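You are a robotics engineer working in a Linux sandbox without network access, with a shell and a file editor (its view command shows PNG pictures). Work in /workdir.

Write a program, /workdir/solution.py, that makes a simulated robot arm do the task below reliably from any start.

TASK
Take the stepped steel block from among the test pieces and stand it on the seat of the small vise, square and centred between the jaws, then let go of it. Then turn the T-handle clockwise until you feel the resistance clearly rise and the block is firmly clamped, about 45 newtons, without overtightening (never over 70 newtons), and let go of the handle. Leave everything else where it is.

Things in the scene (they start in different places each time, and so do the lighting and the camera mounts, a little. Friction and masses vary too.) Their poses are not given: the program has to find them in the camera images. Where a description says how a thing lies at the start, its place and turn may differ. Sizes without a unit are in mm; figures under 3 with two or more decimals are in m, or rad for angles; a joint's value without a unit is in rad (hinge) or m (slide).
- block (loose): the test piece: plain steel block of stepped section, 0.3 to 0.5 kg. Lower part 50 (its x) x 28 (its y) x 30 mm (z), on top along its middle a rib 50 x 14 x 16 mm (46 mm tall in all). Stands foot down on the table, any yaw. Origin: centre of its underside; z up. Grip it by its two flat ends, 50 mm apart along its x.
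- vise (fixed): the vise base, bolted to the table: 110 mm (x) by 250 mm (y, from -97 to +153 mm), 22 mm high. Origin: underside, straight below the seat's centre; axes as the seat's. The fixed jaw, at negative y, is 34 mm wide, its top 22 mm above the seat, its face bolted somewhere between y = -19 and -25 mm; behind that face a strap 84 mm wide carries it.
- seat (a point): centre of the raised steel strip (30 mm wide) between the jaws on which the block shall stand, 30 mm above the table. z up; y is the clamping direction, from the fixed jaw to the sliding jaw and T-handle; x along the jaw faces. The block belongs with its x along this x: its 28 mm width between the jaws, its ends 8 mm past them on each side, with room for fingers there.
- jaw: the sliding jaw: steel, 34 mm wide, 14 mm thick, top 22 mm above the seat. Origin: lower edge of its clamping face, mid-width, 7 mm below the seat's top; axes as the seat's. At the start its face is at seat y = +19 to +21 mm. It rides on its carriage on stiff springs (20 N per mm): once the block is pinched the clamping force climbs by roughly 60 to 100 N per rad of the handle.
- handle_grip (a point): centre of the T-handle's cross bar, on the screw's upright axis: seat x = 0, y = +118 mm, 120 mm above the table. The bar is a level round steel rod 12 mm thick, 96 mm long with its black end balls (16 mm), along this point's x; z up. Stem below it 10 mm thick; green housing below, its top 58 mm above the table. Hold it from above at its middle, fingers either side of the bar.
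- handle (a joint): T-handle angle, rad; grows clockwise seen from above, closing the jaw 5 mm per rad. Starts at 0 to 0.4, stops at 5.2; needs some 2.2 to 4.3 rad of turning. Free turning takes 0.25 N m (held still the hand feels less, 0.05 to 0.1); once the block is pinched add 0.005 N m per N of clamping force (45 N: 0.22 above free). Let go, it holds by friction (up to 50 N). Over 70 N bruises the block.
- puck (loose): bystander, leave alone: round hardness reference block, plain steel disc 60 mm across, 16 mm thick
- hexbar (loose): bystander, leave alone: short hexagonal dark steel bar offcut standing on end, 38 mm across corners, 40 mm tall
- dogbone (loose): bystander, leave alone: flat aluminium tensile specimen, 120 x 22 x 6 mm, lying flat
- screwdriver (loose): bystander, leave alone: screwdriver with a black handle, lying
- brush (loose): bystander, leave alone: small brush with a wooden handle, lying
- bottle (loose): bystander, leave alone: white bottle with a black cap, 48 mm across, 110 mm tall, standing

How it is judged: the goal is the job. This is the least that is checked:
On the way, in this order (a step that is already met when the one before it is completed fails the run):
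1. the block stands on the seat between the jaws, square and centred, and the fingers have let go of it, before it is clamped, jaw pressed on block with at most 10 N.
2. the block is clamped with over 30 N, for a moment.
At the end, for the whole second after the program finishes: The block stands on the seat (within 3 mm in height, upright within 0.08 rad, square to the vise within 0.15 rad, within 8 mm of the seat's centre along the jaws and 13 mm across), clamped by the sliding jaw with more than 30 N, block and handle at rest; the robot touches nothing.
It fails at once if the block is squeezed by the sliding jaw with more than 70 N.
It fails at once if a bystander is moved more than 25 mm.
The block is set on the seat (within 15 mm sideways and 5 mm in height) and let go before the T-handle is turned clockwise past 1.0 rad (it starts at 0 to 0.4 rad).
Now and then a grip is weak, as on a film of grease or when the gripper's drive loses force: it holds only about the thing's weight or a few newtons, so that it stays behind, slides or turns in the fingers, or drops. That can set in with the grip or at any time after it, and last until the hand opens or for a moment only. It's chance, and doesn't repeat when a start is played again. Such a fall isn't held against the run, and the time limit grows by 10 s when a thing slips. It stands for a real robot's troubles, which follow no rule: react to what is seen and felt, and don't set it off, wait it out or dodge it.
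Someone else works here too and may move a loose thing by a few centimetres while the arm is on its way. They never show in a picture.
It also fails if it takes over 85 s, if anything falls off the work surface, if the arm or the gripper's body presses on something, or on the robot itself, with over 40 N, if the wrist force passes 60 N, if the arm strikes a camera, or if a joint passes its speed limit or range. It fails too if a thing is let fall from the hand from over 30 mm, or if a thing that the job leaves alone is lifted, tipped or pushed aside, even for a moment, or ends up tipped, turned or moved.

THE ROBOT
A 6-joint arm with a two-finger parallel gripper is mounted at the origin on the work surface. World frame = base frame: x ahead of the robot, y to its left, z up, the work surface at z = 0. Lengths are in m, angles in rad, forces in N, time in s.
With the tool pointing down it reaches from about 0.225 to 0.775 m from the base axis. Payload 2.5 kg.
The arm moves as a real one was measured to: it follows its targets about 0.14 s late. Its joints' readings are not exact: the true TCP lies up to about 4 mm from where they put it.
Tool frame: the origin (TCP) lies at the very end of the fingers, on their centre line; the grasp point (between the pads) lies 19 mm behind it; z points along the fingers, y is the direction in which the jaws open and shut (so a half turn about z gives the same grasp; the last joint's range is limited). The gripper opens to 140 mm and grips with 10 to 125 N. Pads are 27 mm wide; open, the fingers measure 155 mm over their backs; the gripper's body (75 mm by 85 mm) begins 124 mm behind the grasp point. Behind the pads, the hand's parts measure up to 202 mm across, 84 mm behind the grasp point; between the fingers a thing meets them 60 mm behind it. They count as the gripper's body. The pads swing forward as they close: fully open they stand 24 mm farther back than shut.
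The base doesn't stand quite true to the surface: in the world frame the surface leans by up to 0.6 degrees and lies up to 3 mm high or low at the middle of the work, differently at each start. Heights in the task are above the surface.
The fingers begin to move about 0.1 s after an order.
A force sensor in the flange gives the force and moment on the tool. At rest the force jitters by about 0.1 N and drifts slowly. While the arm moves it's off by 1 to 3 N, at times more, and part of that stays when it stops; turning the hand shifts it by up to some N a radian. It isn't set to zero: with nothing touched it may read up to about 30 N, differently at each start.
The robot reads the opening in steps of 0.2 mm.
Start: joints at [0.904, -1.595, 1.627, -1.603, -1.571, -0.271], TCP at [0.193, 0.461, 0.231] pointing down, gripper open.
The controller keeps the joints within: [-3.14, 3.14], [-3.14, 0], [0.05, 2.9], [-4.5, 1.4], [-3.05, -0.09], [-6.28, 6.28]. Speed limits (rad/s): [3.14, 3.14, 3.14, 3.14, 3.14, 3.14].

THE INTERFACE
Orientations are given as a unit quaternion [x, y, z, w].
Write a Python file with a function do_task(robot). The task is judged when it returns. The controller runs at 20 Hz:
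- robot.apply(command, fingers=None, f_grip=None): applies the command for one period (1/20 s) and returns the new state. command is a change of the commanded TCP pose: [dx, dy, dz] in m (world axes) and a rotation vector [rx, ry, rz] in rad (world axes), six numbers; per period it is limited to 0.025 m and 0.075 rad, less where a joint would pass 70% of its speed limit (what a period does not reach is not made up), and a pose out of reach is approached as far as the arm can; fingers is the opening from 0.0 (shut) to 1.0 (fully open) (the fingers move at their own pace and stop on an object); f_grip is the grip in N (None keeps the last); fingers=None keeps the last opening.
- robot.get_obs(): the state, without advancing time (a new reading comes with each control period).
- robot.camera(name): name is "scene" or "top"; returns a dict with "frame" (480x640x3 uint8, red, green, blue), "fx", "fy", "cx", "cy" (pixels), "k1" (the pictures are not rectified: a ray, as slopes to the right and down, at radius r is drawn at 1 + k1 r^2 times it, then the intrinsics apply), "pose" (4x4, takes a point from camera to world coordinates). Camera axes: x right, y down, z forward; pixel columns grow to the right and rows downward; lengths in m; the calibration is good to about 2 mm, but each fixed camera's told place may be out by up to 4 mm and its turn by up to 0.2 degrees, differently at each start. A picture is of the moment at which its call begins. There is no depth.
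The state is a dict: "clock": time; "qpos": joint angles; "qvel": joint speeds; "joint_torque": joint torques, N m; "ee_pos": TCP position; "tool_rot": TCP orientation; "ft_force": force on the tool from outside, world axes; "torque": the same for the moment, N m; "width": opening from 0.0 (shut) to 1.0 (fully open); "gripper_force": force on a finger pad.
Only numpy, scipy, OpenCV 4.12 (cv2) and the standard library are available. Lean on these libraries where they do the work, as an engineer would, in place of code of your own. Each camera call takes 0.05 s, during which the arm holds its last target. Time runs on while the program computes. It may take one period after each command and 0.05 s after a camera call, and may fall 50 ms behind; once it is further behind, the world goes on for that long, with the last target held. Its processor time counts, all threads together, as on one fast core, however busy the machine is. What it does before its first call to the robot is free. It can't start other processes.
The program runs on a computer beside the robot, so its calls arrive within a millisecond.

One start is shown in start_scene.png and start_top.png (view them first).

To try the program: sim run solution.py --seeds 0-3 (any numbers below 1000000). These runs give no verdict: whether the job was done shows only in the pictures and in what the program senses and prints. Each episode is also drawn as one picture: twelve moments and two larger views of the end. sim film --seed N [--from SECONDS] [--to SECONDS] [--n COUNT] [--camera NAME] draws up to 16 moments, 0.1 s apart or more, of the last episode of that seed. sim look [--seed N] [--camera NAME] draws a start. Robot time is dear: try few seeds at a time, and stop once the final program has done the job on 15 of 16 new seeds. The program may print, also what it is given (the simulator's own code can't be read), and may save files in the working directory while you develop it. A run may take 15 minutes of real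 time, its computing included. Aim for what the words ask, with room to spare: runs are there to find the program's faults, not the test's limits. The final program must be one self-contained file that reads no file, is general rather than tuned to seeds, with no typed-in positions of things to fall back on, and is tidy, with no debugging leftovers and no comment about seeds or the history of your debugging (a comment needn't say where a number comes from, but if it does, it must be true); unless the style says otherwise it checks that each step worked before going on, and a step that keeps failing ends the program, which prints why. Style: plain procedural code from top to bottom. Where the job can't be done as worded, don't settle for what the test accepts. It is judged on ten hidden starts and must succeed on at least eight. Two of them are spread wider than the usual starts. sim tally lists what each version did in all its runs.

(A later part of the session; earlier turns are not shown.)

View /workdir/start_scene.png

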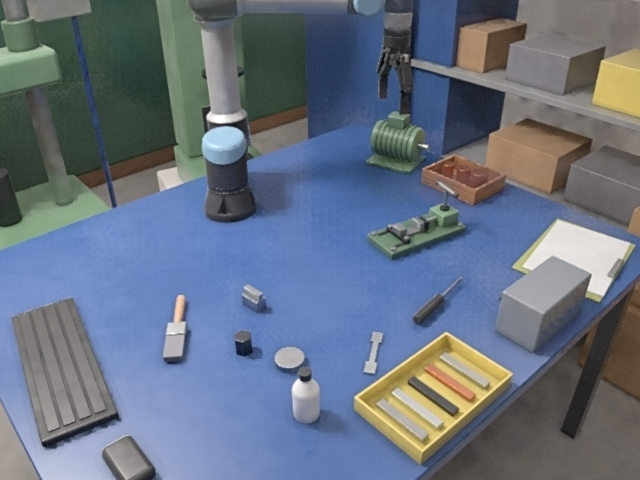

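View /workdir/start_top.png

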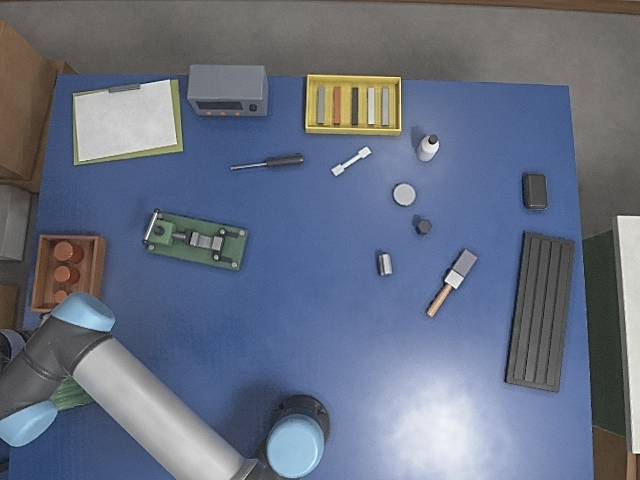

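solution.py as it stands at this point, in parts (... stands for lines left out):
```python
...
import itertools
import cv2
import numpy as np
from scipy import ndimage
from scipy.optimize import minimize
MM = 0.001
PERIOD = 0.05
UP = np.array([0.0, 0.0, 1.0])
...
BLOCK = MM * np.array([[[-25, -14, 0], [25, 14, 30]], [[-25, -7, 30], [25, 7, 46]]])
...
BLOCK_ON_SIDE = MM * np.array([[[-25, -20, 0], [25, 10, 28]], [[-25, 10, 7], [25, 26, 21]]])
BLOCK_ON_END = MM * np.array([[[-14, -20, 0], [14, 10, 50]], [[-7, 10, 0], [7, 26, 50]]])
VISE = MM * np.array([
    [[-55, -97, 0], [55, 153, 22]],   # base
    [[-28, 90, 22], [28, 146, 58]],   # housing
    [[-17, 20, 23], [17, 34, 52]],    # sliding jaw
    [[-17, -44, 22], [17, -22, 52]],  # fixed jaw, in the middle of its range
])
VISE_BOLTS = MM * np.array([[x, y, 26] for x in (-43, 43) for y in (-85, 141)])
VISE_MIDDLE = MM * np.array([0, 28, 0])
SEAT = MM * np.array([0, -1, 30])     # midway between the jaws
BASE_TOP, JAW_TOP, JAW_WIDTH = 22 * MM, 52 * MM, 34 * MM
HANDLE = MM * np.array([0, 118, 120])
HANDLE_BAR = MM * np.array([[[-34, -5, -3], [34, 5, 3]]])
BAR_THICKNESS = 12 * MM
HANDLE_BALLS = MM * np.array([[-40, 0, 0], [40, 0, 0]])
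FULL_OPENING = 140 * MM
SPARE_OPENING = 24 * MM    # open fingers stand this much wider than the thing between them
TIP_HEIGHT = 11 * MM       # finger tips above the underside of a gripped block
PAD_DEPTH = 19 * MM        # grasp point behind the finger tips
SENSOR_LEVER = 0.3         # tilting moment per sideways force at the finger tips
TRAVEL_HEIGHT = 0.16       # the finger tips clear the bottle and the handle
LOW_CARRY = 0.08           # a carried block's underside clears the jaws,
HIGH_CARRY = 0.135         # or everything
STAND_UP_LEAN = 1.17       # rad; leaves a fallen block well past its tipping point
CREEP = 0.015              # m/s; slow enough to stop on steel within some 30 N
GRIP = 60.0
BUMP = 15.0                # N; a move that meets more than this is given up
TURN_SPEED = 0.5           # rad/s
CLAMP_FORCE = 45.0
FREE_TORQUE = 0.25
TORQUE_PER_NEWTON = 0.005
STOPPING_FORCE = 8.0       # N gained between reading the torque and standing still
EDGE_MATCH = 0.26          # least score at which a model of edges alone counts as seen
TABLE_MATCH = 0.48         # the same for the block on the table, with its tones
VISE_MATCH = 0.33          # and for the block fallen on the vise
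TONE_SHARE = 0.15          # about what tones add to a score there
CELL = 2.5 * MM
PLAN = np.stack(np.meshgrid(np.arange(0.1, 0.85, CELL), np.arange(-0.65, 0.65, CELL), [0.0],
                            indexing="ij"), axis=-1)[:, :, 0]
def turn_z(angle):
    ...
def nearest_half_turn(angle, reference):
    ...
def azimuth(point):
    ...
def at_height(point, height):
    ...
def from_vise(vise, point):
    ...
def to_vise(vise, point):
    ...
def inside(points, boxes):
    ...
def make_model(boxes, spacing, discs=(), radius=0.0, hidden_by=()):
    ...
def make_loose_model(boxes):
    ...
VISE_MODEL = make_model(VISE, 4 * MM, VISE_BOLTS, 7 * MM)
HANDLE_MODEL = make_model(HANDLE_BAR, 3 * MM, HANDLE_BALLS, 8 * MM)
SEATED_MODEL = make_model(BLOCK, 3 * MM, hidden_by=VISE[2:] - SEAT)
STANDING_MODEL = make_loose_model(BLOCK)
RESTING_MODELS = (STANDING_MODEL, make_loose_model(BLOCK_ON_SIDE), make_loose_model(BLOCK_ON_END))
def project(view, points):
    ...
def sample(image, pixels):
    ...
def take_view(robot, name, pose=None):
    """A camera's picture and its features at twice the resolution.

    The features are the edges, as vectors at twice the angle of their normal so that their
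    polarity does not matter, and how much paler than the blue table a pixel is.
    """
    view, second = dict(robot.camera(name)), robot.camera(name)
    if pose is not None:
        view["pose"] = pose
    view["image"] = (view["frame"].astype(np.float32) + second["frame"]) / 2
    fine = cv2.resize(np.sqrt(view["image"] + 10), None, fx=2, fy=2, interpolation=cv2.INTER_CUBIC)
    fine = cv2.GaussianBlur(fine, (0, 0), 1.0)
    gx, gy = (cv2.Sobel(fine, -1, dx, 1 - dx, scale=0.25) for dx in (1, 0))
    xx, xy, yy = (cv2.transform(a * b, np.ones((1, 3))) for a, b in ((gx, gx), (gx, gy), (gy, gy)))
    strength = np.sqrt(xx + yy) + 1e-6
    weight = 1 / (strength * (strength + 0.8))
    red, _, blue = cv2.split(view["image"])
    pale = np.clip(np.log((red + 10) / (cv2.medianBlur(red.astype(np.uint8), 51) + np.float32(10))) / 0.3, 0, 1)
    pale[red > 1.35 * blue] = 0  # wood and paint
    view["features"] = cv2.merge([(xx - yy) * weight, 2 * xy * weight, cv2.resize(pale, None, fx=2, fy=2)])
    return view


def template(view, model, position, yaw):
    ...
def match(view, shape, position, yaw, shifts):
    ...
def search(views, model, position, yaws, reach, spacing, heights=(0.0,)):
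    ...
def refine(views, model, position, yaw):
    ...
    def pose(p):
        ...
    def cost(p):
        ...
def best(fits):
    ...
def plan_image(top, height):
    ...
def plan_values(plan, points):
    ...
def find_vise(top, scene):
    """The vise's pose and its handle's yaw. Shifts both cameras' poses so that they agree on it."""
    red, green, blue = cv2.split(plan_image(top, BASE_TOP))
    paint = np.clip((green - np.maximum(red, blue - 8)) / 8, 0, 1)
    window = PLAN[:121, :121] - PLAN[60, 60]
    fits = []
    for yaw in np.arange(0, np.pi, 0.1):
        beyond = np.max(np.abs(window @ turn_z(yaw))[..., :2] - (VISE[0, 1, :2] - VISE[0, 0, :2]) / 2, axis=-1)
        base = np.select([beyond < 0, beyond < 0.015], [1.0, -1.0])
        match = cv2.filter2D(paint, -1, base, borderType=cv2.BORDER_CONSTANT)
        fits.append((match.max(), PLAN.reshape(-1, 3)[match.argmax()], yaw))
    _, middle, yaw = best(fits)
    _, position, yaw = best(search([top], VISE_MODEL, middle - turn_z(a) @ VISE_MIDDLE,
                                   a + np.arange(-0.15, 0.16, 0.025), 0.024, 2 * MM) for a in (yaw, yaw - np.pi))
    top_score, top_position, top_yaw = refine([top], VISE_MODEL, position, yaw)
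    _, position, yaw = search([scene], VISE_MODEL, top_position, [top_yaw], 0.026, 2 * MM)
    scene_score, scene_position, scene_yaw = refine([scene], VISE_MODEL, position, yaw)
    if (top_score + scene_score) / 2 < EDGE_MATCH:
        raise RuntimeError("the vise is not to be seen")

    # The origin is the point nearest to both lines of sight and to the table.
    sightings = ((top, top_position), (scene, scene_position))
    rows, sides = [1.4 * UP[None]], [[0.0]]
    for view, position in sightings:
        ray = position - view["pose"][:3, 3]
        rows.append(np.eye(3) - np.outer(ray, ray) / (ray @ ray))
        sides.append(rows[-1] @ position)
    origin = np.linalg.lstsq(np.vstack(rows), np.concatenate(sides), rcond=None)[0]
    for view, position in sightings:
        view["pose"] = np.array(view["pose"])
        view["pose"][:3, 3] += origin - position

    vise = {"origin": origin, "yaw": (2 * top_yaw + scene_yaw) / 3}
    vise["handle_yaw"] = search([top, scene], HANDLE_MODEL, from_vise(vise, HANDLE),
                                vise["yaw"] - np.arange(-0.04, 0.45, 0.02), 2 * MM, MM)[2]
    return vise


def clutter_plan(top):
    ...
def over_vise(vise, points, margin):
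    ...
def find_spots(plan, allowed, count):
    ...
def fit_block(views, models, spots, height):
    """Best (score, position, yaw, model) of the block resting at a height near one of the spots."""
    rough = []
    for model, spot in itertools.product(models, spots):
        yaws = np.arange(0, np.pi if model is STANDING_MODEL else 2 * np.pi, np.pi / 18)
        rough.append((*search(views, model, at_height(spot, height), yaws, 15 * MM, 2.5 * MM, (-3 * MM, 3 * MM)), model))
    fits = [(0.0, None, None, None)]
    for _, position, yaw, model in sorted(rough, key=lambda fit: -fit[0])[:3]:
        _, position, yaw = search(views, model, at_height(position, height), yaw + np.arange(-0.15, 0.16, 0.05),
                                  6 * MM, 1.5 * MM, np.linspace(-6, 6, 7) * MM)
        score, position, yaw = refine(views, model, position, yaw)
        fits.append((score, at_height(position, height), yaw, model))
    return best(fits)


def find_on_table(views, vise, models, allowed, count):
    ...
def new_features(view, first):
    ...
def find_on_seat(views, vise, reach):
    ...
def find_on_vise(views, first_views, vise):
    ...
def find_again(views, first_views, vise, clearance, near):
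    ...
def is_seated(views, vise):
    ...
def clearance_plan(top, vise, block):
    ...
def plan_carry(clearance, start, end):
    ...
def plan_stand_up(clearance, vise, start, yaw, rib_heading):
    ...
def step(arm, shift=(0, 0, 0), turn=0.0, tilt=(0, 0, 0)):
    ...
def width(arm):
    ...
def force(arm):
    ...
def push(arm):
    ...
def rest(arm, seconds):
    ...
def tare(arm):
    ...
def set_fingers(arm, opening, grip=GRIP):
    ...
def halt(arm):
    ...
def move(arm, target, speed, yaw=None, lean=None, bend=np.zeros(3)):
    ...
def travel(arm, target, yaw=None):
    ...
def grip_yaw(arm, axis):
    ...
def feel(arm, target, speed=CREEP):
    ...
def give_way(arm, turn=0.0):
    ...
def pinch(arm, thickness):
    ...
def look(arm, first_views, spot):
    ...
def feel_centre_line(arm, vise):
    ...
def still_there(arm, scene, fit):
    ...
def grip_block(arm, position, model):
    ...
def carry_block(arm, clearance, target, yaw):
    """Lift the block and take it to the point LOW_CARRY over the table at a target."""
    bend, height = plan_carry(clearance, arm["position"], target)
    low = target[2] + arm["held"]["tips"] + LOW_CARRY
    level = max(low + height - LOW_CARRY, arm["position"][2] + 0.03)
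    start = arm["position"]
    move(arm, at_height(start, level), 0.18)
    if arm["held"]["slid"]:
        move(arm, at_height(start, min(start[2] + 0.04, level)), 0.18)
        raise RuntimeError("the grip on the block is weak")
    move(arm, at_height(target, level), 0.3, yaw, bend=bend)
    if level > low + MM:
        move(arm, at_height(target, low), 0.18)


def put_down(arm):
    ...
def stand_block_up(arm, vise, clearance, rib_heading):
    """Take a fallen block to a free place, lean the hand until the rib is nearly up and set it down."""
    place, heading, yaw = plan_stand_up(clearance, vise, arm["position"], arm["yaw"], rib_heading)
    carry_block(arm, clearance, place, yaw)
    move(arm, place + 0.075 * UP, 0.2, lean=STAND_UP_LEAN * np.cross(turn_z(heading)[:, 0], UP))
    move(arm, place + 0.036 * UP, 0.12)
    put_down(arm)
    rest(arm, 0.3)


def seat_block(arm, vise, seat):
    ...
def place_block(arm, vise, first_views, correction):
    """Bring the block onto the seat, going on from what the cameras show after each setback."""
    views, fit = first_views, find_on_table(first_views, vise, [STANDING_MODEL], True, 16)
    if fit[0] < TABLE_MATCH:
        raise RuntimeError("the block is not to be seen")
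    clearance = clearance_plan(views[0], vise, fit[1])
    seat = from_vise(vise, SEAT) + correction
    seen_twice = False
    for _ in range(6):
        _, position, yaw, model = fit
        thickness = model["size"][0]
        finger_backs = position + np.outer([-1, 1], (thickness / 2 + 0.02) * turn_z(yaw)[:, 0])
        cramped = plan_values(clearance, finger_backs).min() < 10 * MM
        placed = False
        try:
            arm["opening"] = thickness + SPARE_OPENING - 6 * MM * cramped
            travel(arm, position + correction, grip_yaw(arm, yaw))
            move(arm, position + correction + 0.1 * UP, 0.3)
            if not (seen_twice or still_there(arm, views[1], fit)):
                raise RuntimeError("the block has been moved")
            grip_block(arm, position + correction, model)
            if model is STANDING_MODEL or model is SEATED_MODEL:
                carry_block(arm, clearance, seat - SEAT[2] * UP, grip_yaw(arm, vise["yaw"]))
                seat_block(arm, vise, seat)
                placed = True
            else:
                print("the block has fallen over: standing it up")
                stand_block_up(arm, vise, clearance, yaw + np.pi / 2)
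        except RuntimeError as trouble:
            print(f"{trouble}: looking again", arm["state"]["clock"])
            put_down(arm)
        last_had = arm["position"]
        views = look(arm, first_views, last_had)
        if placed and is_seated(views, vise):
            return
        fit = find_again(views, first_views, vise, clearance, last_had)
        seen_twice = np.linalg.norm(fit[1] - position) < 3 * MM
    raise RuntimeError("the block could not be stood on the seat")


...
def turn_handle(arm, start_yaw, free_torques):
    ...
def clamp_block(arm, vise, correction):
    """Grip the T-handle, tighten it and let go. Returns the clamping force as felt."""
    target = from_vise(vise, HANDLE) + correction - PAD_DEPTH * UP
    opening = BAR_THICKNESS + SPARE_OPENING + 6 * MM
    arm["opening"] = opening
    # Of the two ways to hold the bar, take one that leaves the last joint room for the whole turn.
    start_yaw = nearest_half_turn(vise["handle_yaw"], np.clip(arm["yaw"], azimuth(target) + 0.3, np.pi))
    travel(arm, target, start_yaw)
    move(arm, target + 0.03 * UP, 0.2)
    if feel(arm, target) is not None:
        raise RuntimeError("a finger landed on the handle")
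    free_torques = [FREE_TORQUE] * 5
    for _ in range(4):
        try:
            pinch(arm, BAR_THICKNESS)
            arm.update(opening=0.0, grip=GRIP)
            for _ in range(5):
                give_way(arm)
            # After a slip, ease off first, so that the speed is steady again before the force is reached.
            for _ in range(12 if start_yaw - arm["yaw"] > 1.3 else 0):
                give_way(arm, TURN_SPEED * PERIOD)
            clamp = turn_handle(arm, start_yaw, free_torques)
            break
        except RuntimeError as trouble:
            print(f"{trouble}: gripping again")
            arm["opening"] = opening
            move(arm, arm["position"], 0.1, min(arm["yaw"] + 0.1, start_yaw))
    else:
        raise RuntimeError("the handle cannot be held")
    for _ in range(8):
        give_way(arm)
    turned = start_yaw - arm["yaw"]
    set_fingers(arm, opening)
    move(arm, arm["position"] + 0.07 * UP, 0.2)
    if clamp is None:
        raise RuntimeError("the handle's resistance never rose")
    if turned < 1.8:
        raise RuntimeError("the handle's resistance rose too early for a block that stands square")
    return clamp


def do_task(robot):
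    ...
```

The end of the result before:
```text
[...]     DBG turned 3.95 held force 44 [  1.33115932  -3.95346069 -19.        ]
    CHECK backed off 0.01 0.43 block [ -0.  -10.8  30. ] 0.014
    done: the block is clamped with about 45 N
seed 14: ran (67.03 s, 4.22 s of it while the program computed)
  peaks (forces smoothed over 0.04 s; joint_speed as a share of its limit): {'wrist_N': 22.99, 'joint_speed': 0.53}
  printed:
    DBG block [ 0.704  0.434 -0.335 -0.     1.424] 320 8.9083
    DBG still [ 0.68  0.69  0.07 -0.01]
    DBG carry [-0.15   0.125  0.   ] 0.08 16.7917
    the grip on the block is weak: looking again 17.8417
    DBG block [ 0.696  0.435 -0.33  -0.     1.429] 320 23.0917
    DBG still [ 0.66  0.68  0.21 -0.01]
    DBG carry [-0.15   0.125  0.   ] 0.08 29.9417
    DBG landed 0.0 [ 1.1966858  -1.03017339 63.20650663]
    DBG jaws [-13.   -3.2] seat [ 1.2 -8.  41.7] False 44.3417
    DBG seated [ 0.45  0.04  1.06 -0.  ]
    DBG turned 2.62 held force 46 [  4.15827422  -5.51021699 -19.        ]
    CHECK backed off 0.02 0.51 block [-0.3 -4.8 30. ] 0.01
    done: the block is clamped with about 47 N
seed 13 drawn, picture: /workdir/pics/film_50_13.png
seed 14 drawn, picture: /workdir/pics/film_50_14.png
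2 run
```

```bash
cd /workdir; python3 - <<'E'
s=open('solution.py').read()
def rep(a,b):
    global s
    assert s.count(a)==1,a
    s=s.replace(a,b)
rep('''looking again", arm["state"]["clock"])''','''looking again")''')
rep('''        match = cv2.filter2D(paint, -1, base, borderType=cv2.BORDER_CONSTANT)
        fits.append((match.max(), PLAN.reshape(-1, 3)[match.argmax()], yaw))''','''        cover = cv2.filter2D(paint, -1, base, borderType=cv2.BORDER_CONSTANT)
        fits.append((cover.max(), PLAN.reshape(-1, 3)[cover.argmax()], yaw))''')
rep('''        rough.append((*search(views, model, at_height(spot, height), yaws, 15 * MM, 2.5 * MM, (-3 * MM, 3 * MM)), model))''','''        fit = search(views, model, at_height(spot, height), yaws, 15 * MM, 2.5 * MM, (-3 * MM, 3 * MM))
        rough.append((*fit, model))''')
rep('''    opening = BAR_THICKNESS + SPARE_OPENING + 6 * MM
    arm["opening"] = opening
''','')
rep('''    travel(arm, target, start_yaw)
    move(arm, target + 0.03 * UP, 0.2)
    if feel(arm, target) is not None:
        raise RuntimeError("a finger landed on the handle")
''','''    for opening in (BAR_THICKNESS + 30 * MM, BAR_THICKNESS + 50 * MM):
        arm["opening"] = opening
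        travel(arm, target, start_yaw)
        move(arm, target + 0.03 * UP, 0.2)
        if feel(arm, target) is None:
            break
    else:
        raise RuntimeError("the fingers do not go down past the handle's bar")
''')
rep("place + 0.036 * UP","place + 0.044 * UP")
rep('''    level = max(low + height - LOW_CARRY, arm["position"][2] + 0.03)
    start = arm["position"]
''','''    level = max(low + height - LOW_CARRY, start[2] + 0.03)
''')
rep('''    bend, height = plan_carry(clearance, arm["position"], target)''','''    start = arm["position"]
    bend, height = plan_carry(clearance, start, target)''')
rep('''  # wood and paint''','''  # wood and yellow paint are not steel''')
open('solution.py','w').write(s)
E
sed -n 312,520p solution.py; sim run solution.py --seeds 1000-1007 | grep -v printed
```

```text
    """Best (score, position, yaw, model) of the block resting at a height near one of the spots."""
    rough = []
    for model, spot in itertools.product(models, spots):
        yaws = np.arange(0, np.pi if model is STANDING_MODEL else 2 * np.pi, np.pi / 18)
        fit = search(views, model, at_height(spot, height), yaws, 15 * MM, 2.5 * MM, (-3 * MM, 3 * MM))
        rough.append((*fit, model))
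    fits = [(0.0, None, None, None)]
    for _, position, yaw, model in sorted(rough, key=lambda fit: -fit[0])[:3]:
        _, position, yaw = search(views, model, at_height(position, height), yaw + np.arange(-0.15, 0.16, 0.05),
                                  6 * MM, 1.5 * MM, np.linspace(-6, 6, 7) * MM)
        score, position, yaw = refine(views, model, position, yaw)
        fits.append((score, at_height(position, height), yaw, model))
    return best(fits)


def find_on_table(views, vise, models, allowed, count):
    reach = np.linalg.norm(PLAN, axis=-1)
    allowed = allowed & (reach > 0.22) & (reach < 0.79) & ~over_vise(vise, PLAN, 0.0)
    return fit_block(views, models, find_spots(clutter_plan(views[0]), allowed, count), vise["origin"][2])


def new_features(view, first):
    """A view without the features that the first one had already."""
    now, before = view["features"], first["features"]
    shared = np.sum(now[..., :2] * before[..., :2], axis=-1) / (np.sum(now[..., :2] ** 2, axis=-1) + 1e-6)
    edges = now[..., :2] * np.clip(1 - shared, 0, 1)[..., None]
    return {**view, "features": np.dstack([edges, np.maximum(now[..., 2] - before[..., 2], 0)])}


def find_on_seat(views, vise, reach):
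    _, position, yaw = search(views, SEATED_MODEL, from_vise(vise, SEAT), vise["yaw"] + np.arange(-0.3, 0.31, 0.05),
                              reach, 1.5 * MM)
    return refine(views, SEATED_MODEL, position, yaw)


def find_on_vise(views, first_views, vise):
    """The block between the jaws, on top of them or on the vise's base."""
    views = [new_features(view, first) for view, first in zip(views, first_views)]
    pale = sample(views[0]["features"][..., 2], 2 * project(views[0], PLAN + 0.06 * UP))
    spots = find_spots(pale, over_vise(vise, PLAN, 0.01), 1)
    fits = [fit_block(views, RESTING_MODELS, spots, vise["origin"][2] + height) for height in (BASE_TOP, JAW_TOP)]
    score, position, yaw = find_on_seat(views, vise, 0.03)
    return best([*fits, (score + TONE_SHARE, position, yaw, SEATED_MODEL)])


def find_again(views, first_views, vise, clearance, near):
    """The block, whichever way up it has come to rest near some place, as (score, position, yaw, model)."""
    allowed = (np.linalg.norm(PLAN - at_height(near, 0), axis=-1) < 0.25) & (clearance > 5 * MM)
    fit = find_on_table(views, vise, RESTING_MODELS, allowed, 3)
    if fit[0] < TABLE_MATCH:
        fit = find_on_vise(views, first_views, vise)
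        if fit[0] < VISE_MATCH:
            raise RuntimeError("the block is not to be seen any more")
    return fit


def is_seated(views, vise):
    score, position, yaw = find_on_seat(views, vise, 0.012)
    x, y, _ = to_vise(vise, position) - SEAT
    skew = nearest_half_turn(yaw - vise["yaw"], 0)
    return score > EDGE_MATCH and abs(x) < 4 * MM and abs(y) < 6 * MM and abs(skew) < 0.1


# ---------------------------------------------------------------- planning round the bystanders

def clearance_plan(top, vise, block):
    """Distance to the nearest bystander or to the T-handle."""
    others = (clutter_plan(top) > 0) & ~over_vise(vise, PLAN, 0.015)
    others &= np.linalg.norm(PLAN - at_height(block, 0), axis=-1) > 0.038
    others |= np.linalg.norm(PLAN - at_height(from_vise(vise, HANDLE), 0), axis=-1) < 0.05
    return ndimage.distance_transform_edt(~others) * CELL


def plan_carry(clearance, start, end):
    """The bend of a curve that passes over no bystander, and the height at which to carry the block along it."""
    u = np.linspace(0, 1, 40)[:, None]
    options = [(-np.inf, np.zeros(3), HIGH_CARRY)]
    for dx, dy in itertools.product(np.linspace(-0.15, 0.15, 13), repeat=2):
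        bend = np.array([dx, dy, 0])
        path = start + u * (end - start) + 4 * u * (1 - u) * bend
        room = plan_values(clearance, path)
        reach = np.linalg.norm(path[:, :2], axis=1)
        if reach.min() >= min(0.28, reach[0]) and reach.max() <= max(0.74, reach[0], reach[-1]):
            length = np.linalg.norm(np.diff(path, axis=0), axis=1).sum()
            squeeze = max(0, min(0.065, room[0]) - room.min())
            height = LOW_CARRY if room.min() > min(0.045, room[0] - 0.005) else HIGH_CARRY
            options.append((-length - 10 * squeeze, bend, height))
    return best(options)[1:]


def plan_stand_up(clearance, vise, start, yaw, rib_heading):
    """A free place, and a heading of the rib there, with the hand's yaw for it, that leave room to lean the hand."""
    clearance = np.minimum(clearance, ndimage.distance_transform_edt(~over_vise(vise, PLAN, 0.0)) * CELL)
    options = []
    # Fingers that point outwards would fold the arm up, so they point inwards or sideways.
    for reach, side, swing in itertools.product((0.3, 0.34, 0.38, 0.42), np.linspace(-0.7, 0.6, 14),
                                                np.radians(np.arange(75, 271, 15))):
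        place, heading = turn_z(side) @ [reach, 0, vise["origin"][2]], side + swing
        under_hand = place - np.outer(np.linspace(0, 0.35, 15), turn_z(heading)[:, 0])
        room = plan_values(clearance, under_hand).min()
        new_yaw = yaw + (heading - rib_heading + np.pi) % (2 * np.pi) - np.pi
        if abs(new_yaw) > 3.6:  # beyond the wrist's range once the hand leans
            new_yaw -= 2 * np.pi * np.sign(new_yaw)
        if room > 0.07:
            effort = 0.05 * np.linalg.norm(place - start) + 0.005 * abs(new_yaw - yaw)
            options.append((min(room, 0.11) - effort, place, heading, new_yaw))
    if not options:
        raise RuntimeError("there is no room to stand the block up")
    return best(options)[1:]


# ---------------------------------------------------------------- moving and feeling

def step(arm, shift=(0, 0, 0), turn=0.0, tilt=(0, 0, 0)):
    """One control period. `arm` keeps what has been commanded so far and the latest state."""
    arm["position"] = arm["position"] + shift
    arm["yaw"] += turn
    arm["lean"] = arm["lean"] + tilt
    arm["state"] = arm["robot"].apply(np.r_[shift, tilt + turn * UP], fingers=arm["opening"] / FULL_OPENING,
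                                      f_grip=arm["grip"])
    held = arm["held"]
    if held:
        held["slid"] |= abs(arm["state"]["gripper_force"] / held["pad_force"] - 1) > 0.08
        if width(arm) < held["width"] - 10 * MM:
            arm["held"] = None
            raise RuntimeError("the block slipped out of the fingers")


def width(arm):
    return arm["state"]["width"] * FULL_OPENING


def force(arm):
    """Force at the finger tips, with its offset. Sideways the tilting moments show it far more quietly."""
    moment = arm["state"]["torque"]
    return np.array([-moment[1] / SENSOR_LEVER, moment[0] / SENSOR_LEVER, arm["state"]["ft_force"][2]])


def push(arm):
    return force(arm) - arm["zero"]


def rest(arm, seconds):
    for _ in range(round(seconds / PERIOD)):
        step(arm)


def tare(arm):
    """Come to rest, touching nothing, and take the force sensor's zero."""
    rest(arm, 0.2)
    reading = force(arm)
    step(arm)
    arm["zero"] = (reading + force(arm)) / 2


def set_fingers(arm, opening, grip=GRIP):
    arm.update(opening=opening, grip=grip, held=None)
    rest(arm, 0.3)


def halt(arm):
    """Take back the part of the command that the arm has not yet followed."""
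    lead = arm["position"] - arm["state"]["ee_pos"]
    count = int(np.linalg.norm(lead) / 0.024) + 1
    for _ in range(count):
        step(arm, -lead / count)


def move(arm, target, speed, yaw=None, lean=None, bend=np.zeros(3)):
    """Go smoothly to a target, with `speed` at most and a detour of `bend` at half way.

    `lean` is a rotation vector from the upright hand. The yaw may change only while the hand is upright.
    """
    shift = target - arm["position"]
    turn = 0.0 if yaw is None else yaw - arm["yaw"]
    tilt = np.zeros(3) if lean is None else lean - arm["lean"]
    wrist_turn = abs(turn) + abs(azimuth(target) - azimuth(arm["position"]))
    length = np.hypot(np.linalg.norm(shift), 4 * np.linalg.norm(bend))
    seconds = np.pi / 2 * max(length / speed, abs(turn) / 1.4, wrist_turn / 2.0, np.linalg.norm(tilt) / 1.2, 0.2)
    u = 0.5 - 0.5 * np.cos(np.linspace(0, np.pi, int(seconds / PERIOD) + 2))
    limit = BUMP * (1 + np.linalg.norm(tilt))  # leaning shifts the sensor's zero
    for share, swing in zip(np.diff(u), np.diff(4 * u * (1 - u))):
        step(arm, share * shift + swing * bend, share * turn, share * tilt)
        if np.linalg.norm(push(arm)) > limit and push(arm) @ shift < 0:
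            halt(arm)
            raise RuntimeError("the hand met something on its way")
    arm["zero"] = force(arm)


def travel(arm, target, yaw=None):
    """Rise above everything, bring the hand upright and go to the point over a target."""
    if arm["position"][2] < TRAVEL_HEIGHT - 0.02:
        move(arm, at_height(arm["position"], TRAVEL_HEIGHT), 0.35)
    if np.linalg.norm(arm["lean"]) > 1e-6:
        move(arm, arm["position"], 0.35, lean=np.zeros(3))
    move(arm, at_height(target, TRAVEL_HEIGHT), 0.45, yaw)


def grip_yaw(arm, axis):
    """The yaw nearest to the present one, and well inside the wrist's range, that shuts the fingers along an axis."""
    return nearest_half_turn(axis + np.pi / 2, np.clip(arm["yaw"], 0, np.pi))


def feel(arm, target, speed=CREEP):
    """Creep straight to a target. Returns where something was touched, or None if the way was free.

    After a touch from above the hand stays just in contact; after one from the side it stands clear.
    """
    tare(arm)
seed 1000: ran (49.51 s, 3.06 s of it while the program computed)
  peaks (forces smoothed over 0.04 s; joint_speed as a share of its limit): {'wrist_N': 26.43, 'joint_speed': 0.61}; upsets: ['block was moved 30 mm at 9.6 s']
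    the block has been moved: looking again
    done: the block is clamped with about 45 N
seed 1001: ran (49.35 s, 3.3 s of it while the program computed)
  peaks (forces smoothed over 0.04 s; joint_speed as a share of its limit): {'wrist_N': 23.42, 'joint_speed': 0.61}; upsets: ['block was moved 31 mm at 9.8 s']
    the block has been moved: looking again
    done: the block is clamped with about 47 N
seed 1002: ran (45.99 s, 3.04 s of it while the program computed)
  peaks (forces smoothed over 0.04 s; joint_speed as a share of its limit): {'wrist_N': 14.46, 'joint_speed': 0.62}
    done: the block is clamped with about 46 N
seed 1003: ran (47.4 s, 3.1 s of it while the program computed)
  peaks (forces smoothed over 0.04 s; joint_speed as a share of its limit): {'wrist_N': 19.76, 'joint_speed': 0.62}; upsets: ['block was moved 34 mm at 3.3 s']
    the block has been moved: looking again
    done: the block is clamped with about 46 N
seed 1004: ran (49.61 s, 3.21 s of it while the program computed)
  peaks (forces smoothed over 0.04 s; joint_speed as a share of its limit): {'wrist_N': 9.53, 'joint_speed': 0.59}; upsets: ['block was moved 32 mm at 10.0 s']
    the block has been moved: looking again
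    done: the block is clamped with about 46 N
seed 1005: ran (44.62 s, 4.17 s of it while the program computed)
  peaks (forces smoothed over 0.04 s; joint_speed as a share of its limit): {'wrist_N': 12.58, 'joint_speed': 0.63}
    done: the block is clamped with about 45 N
seed 1006: ran (49.62 s, 3.27 s of it while the program computed)
  peaks (forces smoothed over 0.04 s; joint_speed as a share of its limit): {'wrist_N': 19.03, 'joint_speed': 0.6}; upsets: ['block was moved 27 mm at 10.2 s']
    the block has been moved: looking again
    done: the block is clamped with about 45 N
seed 1007: ran (52.48 s, 4.33 s of it while the program computed)
  peaks (forces smoothed over 0.04 s; joint_speed as a share of its limit): {'wrist_N': 15.28, 'joint_speed': 0.59}; upsets: ['block was moved 19 mm at 11.6 s']
    the block has been moved: looking again
    done: the block is clamped with about 47 N
seed 1000 drawn, picture: /workdir/pics/film_58_1000.png
seed 1001 drawn, picture: /workdir/pics/film_58_1001.png
seed 1002 drawn, picture: /workdir/pics/film_58_1002.png
seed 1003 drawn, picture: /workdir/pics/film_58_1003.png
seed 1004 drawn, picture: /workdir/pics/film_58_1004.png
seed 1005 drawn, picture: /workdir/pics/film_58_1005.png
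seed 1006 drawn, picture: /workdir/pics/film_58_1006.png
seed 1007 drawn, picture: /workdir/pics/film_58_1007.png
8 run
```

```bash
cd /workdir; sim run solution.py --seeds 1008-1015 | grep -v printed; sim tally | tail -3; cat > fin.py <<'E'
import cv2,glob,numpy as np
ims=[]
for s in range(1000,1016):
    f=sorted(glob.glob(f'pics/film_*_{s}.png'))[-1];im=cv2.imread(f)[675:,600:][130:370,240:520]
    im=cv2.resize(im,None,fx=1.7,fy=1.7,interpolation=cv2.INTER_CUBIC);cv2.putText(im,str(s),(5,20),0,.6,(0,255,255),2);ims.append(im)
cv2.imwrite('z.png',np.vstack([np.hstack(ims[i*4:i*4+4]) for i in range(4)]))
E
python3 fin.py
```

View /workdir/z.png

```text
seed 1008: ran (48.71 s, 3.56 s of it while the program computed)
  peaks (forces smoothed over 0.04 s; joint_speed as a share of its limit): {'wrist_N': 21.62, 'joint_speed': 0.62}; upsets: ['block was moved 19 mm at 9.6 s']
    the block has been moved: looking again
    done: the block is clamped with about 46 N
seed 1009: ran (48.31 s, 3.86 s of it while the program computed)
  peaks (forces smoothed over 0.04 s; joint_speed as a share of its limit): {'wrist_N': 19.86, 'joint_speed': 0.58}; upsets: ['block was moved 32 mm at 9.6 s']
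    the block has been moved: looking again
    done: the block is clamped with about 46 N
seed 1010: ran (43.58 s, 2.77 s of it while the program computed)
  peaks (forces smoothed over 0.04 s; joint_speed as a share of its limit): {'wrist_N': 16.53, 'joint_speed': 0.6}
    done: the block is clamped with about 46 N
seed 1011: ran (49.72 s, 3.37 s of it while the program computed)
  peaks (forces smoothed over 0.04 s; joint_speed as a share of its limit): {'wrist_N': 20.51, 'joint_speed': 0.6}; upsets: ['block was moved 32 mm at 10.2 s']
    the block has been moved: looking again
    done: the block is clamped with about 46 N
seed 1012: ran (43.15 s, 2.45 s of it while the program computed)
  peaks (forces smoothed over 0.04 s; joint_speed as a share of its limit): {'wrist_N': 19.91, 'joint_speed': 0.61}
    done: the block is clamped with about 46 N
seed 1013: ran (50.17 s, 2.77 s of it while the program computed)
  peaks (forces smoothed over 0.04 s; joint_speed as a share of its limit): {'wrist_N': 14.2, 'joint_speed': 0.59}; upsets: ['block was moved 30 mm at 9.8 s']
    the block has been moved: looking again
    done: the block is clamped with about 46 N
seed 1014: ran (45.13 s, 2.28 s of it while the program computed)
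  peaks (forces smoothed over 0.04 s; joint_speed as a share of its limit): {'wrist_N': 14.83, 'joint_speed': 0.57}
    done: the block is clamped with about 47 N
seed 1015: ran (51.08 s, 3.33 s of it while the program computed)
  peaks (forces smoothed over 0.04 s; joint_speed as a share of its limit): {'wrist_N': 18.75, 'joint_speed': 0.59}; upsets: ['block was moved 29 mm at 10.3 s']
    the block has been moved: looking again
    done: the block is clamped with about 46 N
seed 1008 drawn, picture: /workdir/pics/film_66_1008.png
seed 1009 drawn, picture: /workdir/pics/film_66_1009.png
seed 1010 drawn, picture: /workdir/pics/film_66_1010.png
seed 1011 drawn, picture: /workdir/pics/film_66_1011.png
seed 1012 drawn, picture: /workdir/pics/film_66_1012.png
seed 1013 drawn, picture: /workdir/pics/film_66_1013.png
seed 1014 drawn, picture: /workdir/pics/film_66_1014.png
seed 1015 drawn, picture: /workdir/pics/film_66_1015.png
8 run
version 7, dev.py: 5 runs, on seeds 1,4,10-12; peak wrist force 21 N, highest fall 35 mm, largest shift of a thing to be left alone 0 mm
version 8, dev.py: 2 runs, on seeds 13-14; peak wrist force 23 N, highest fall 0 mm, largest shift of a thing to be left alone 0 mm
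version 9, solution.py as it stands: 16 runs, on seeds 1000-1015; peak wrist force 26 N, highest fall 0 mm, largest shift of a thing to be left alone 0 mm
```

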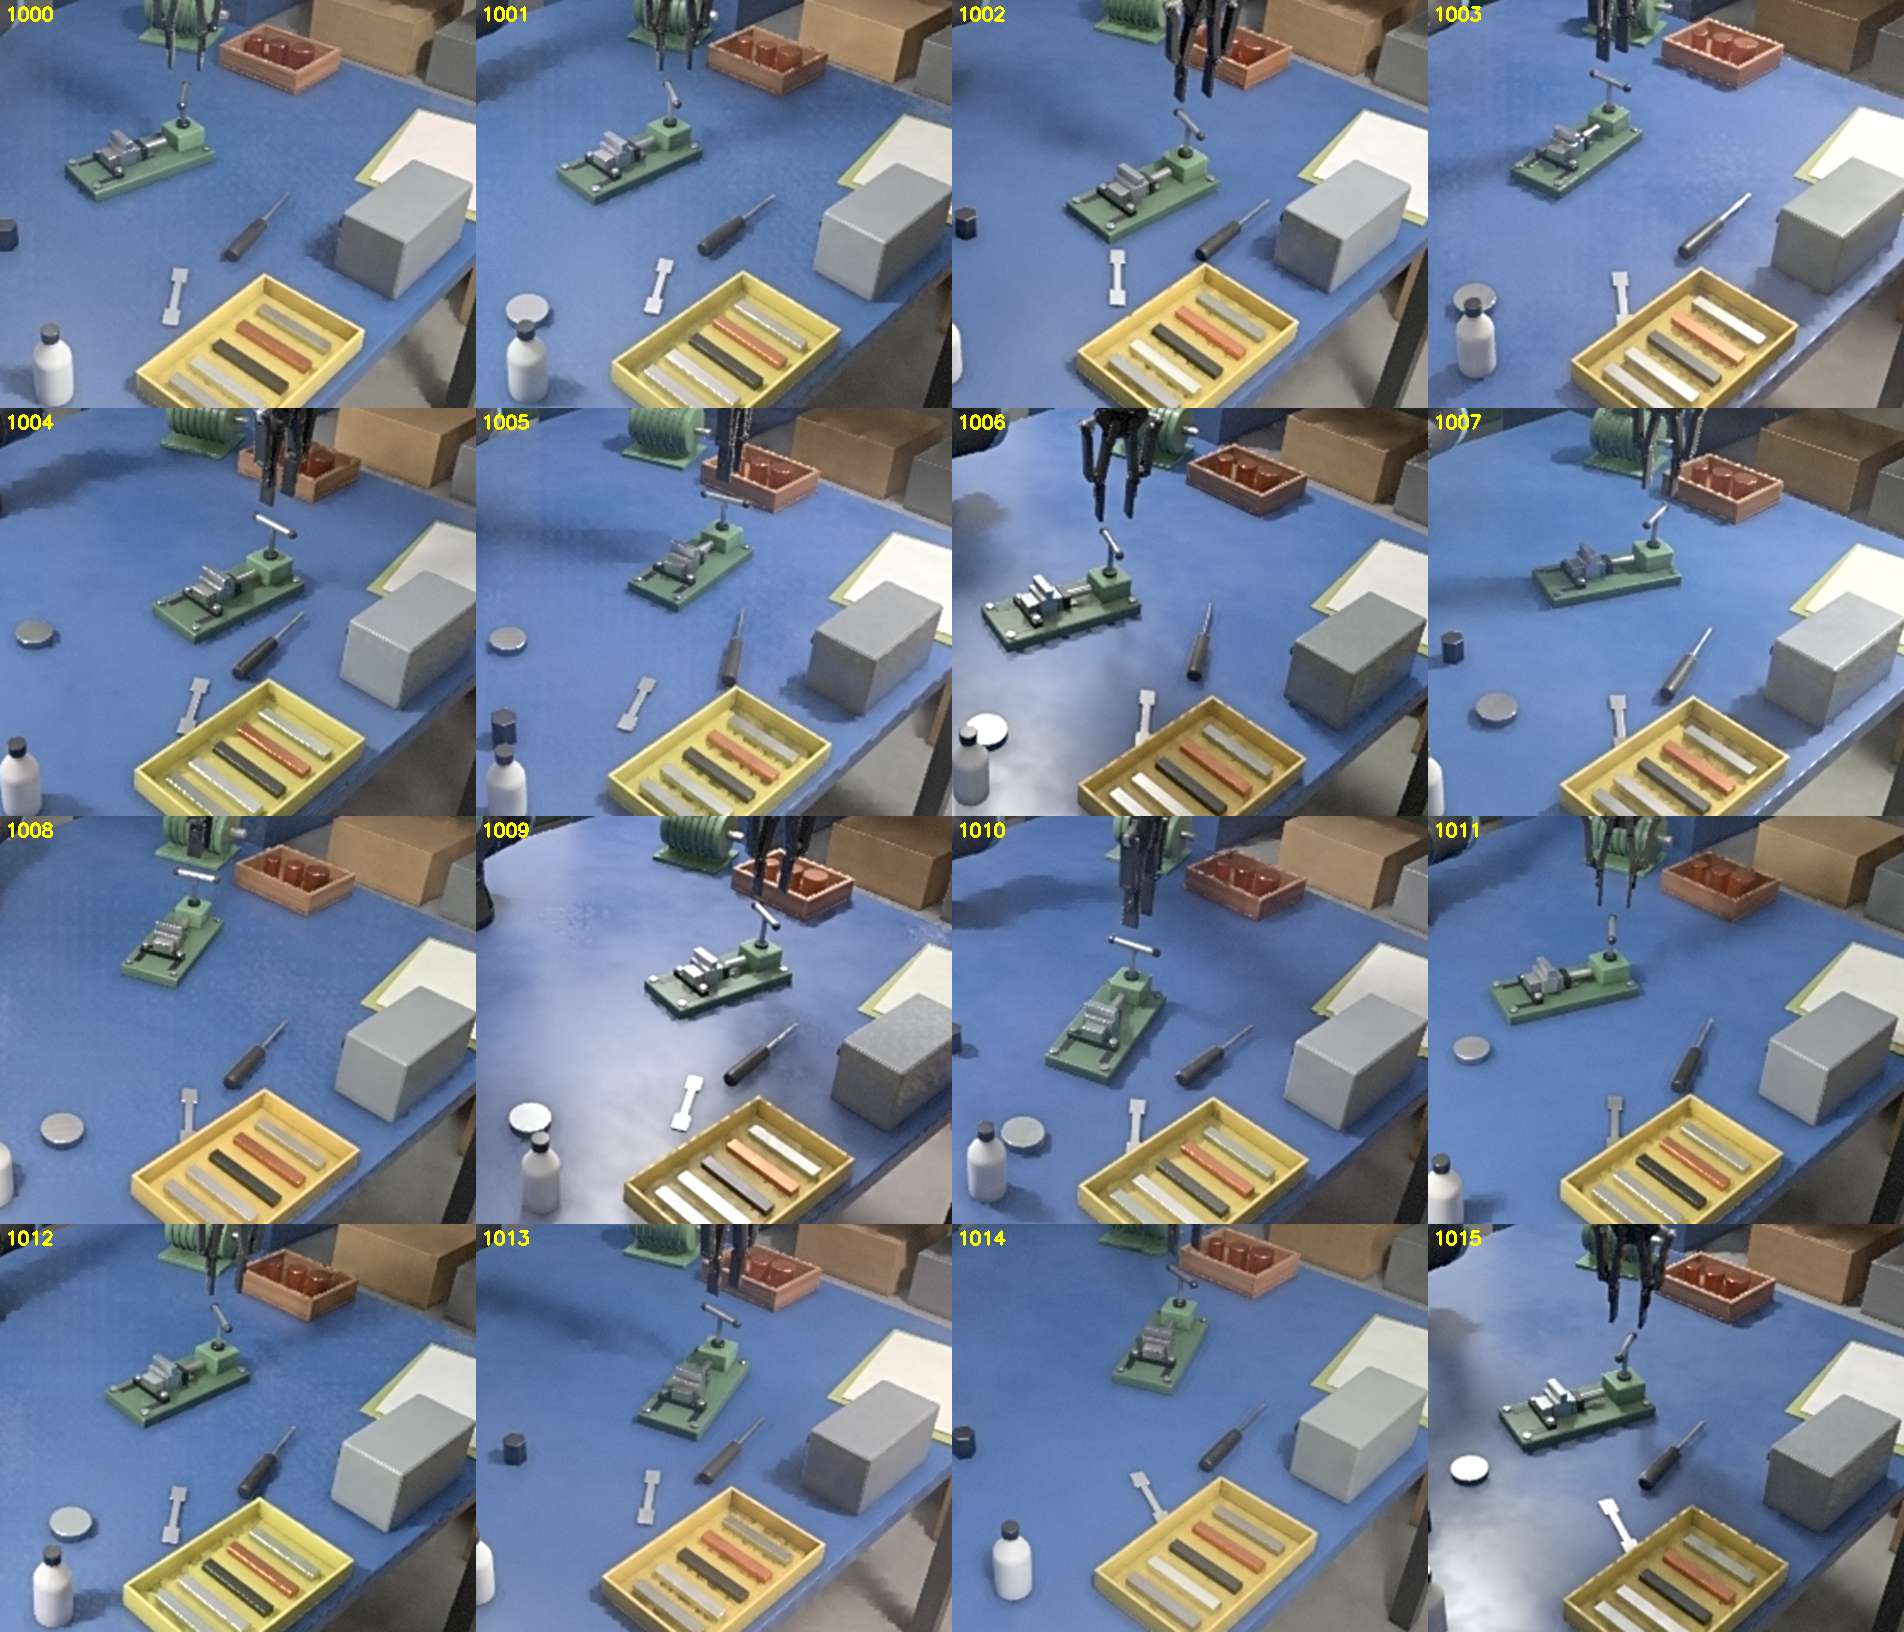

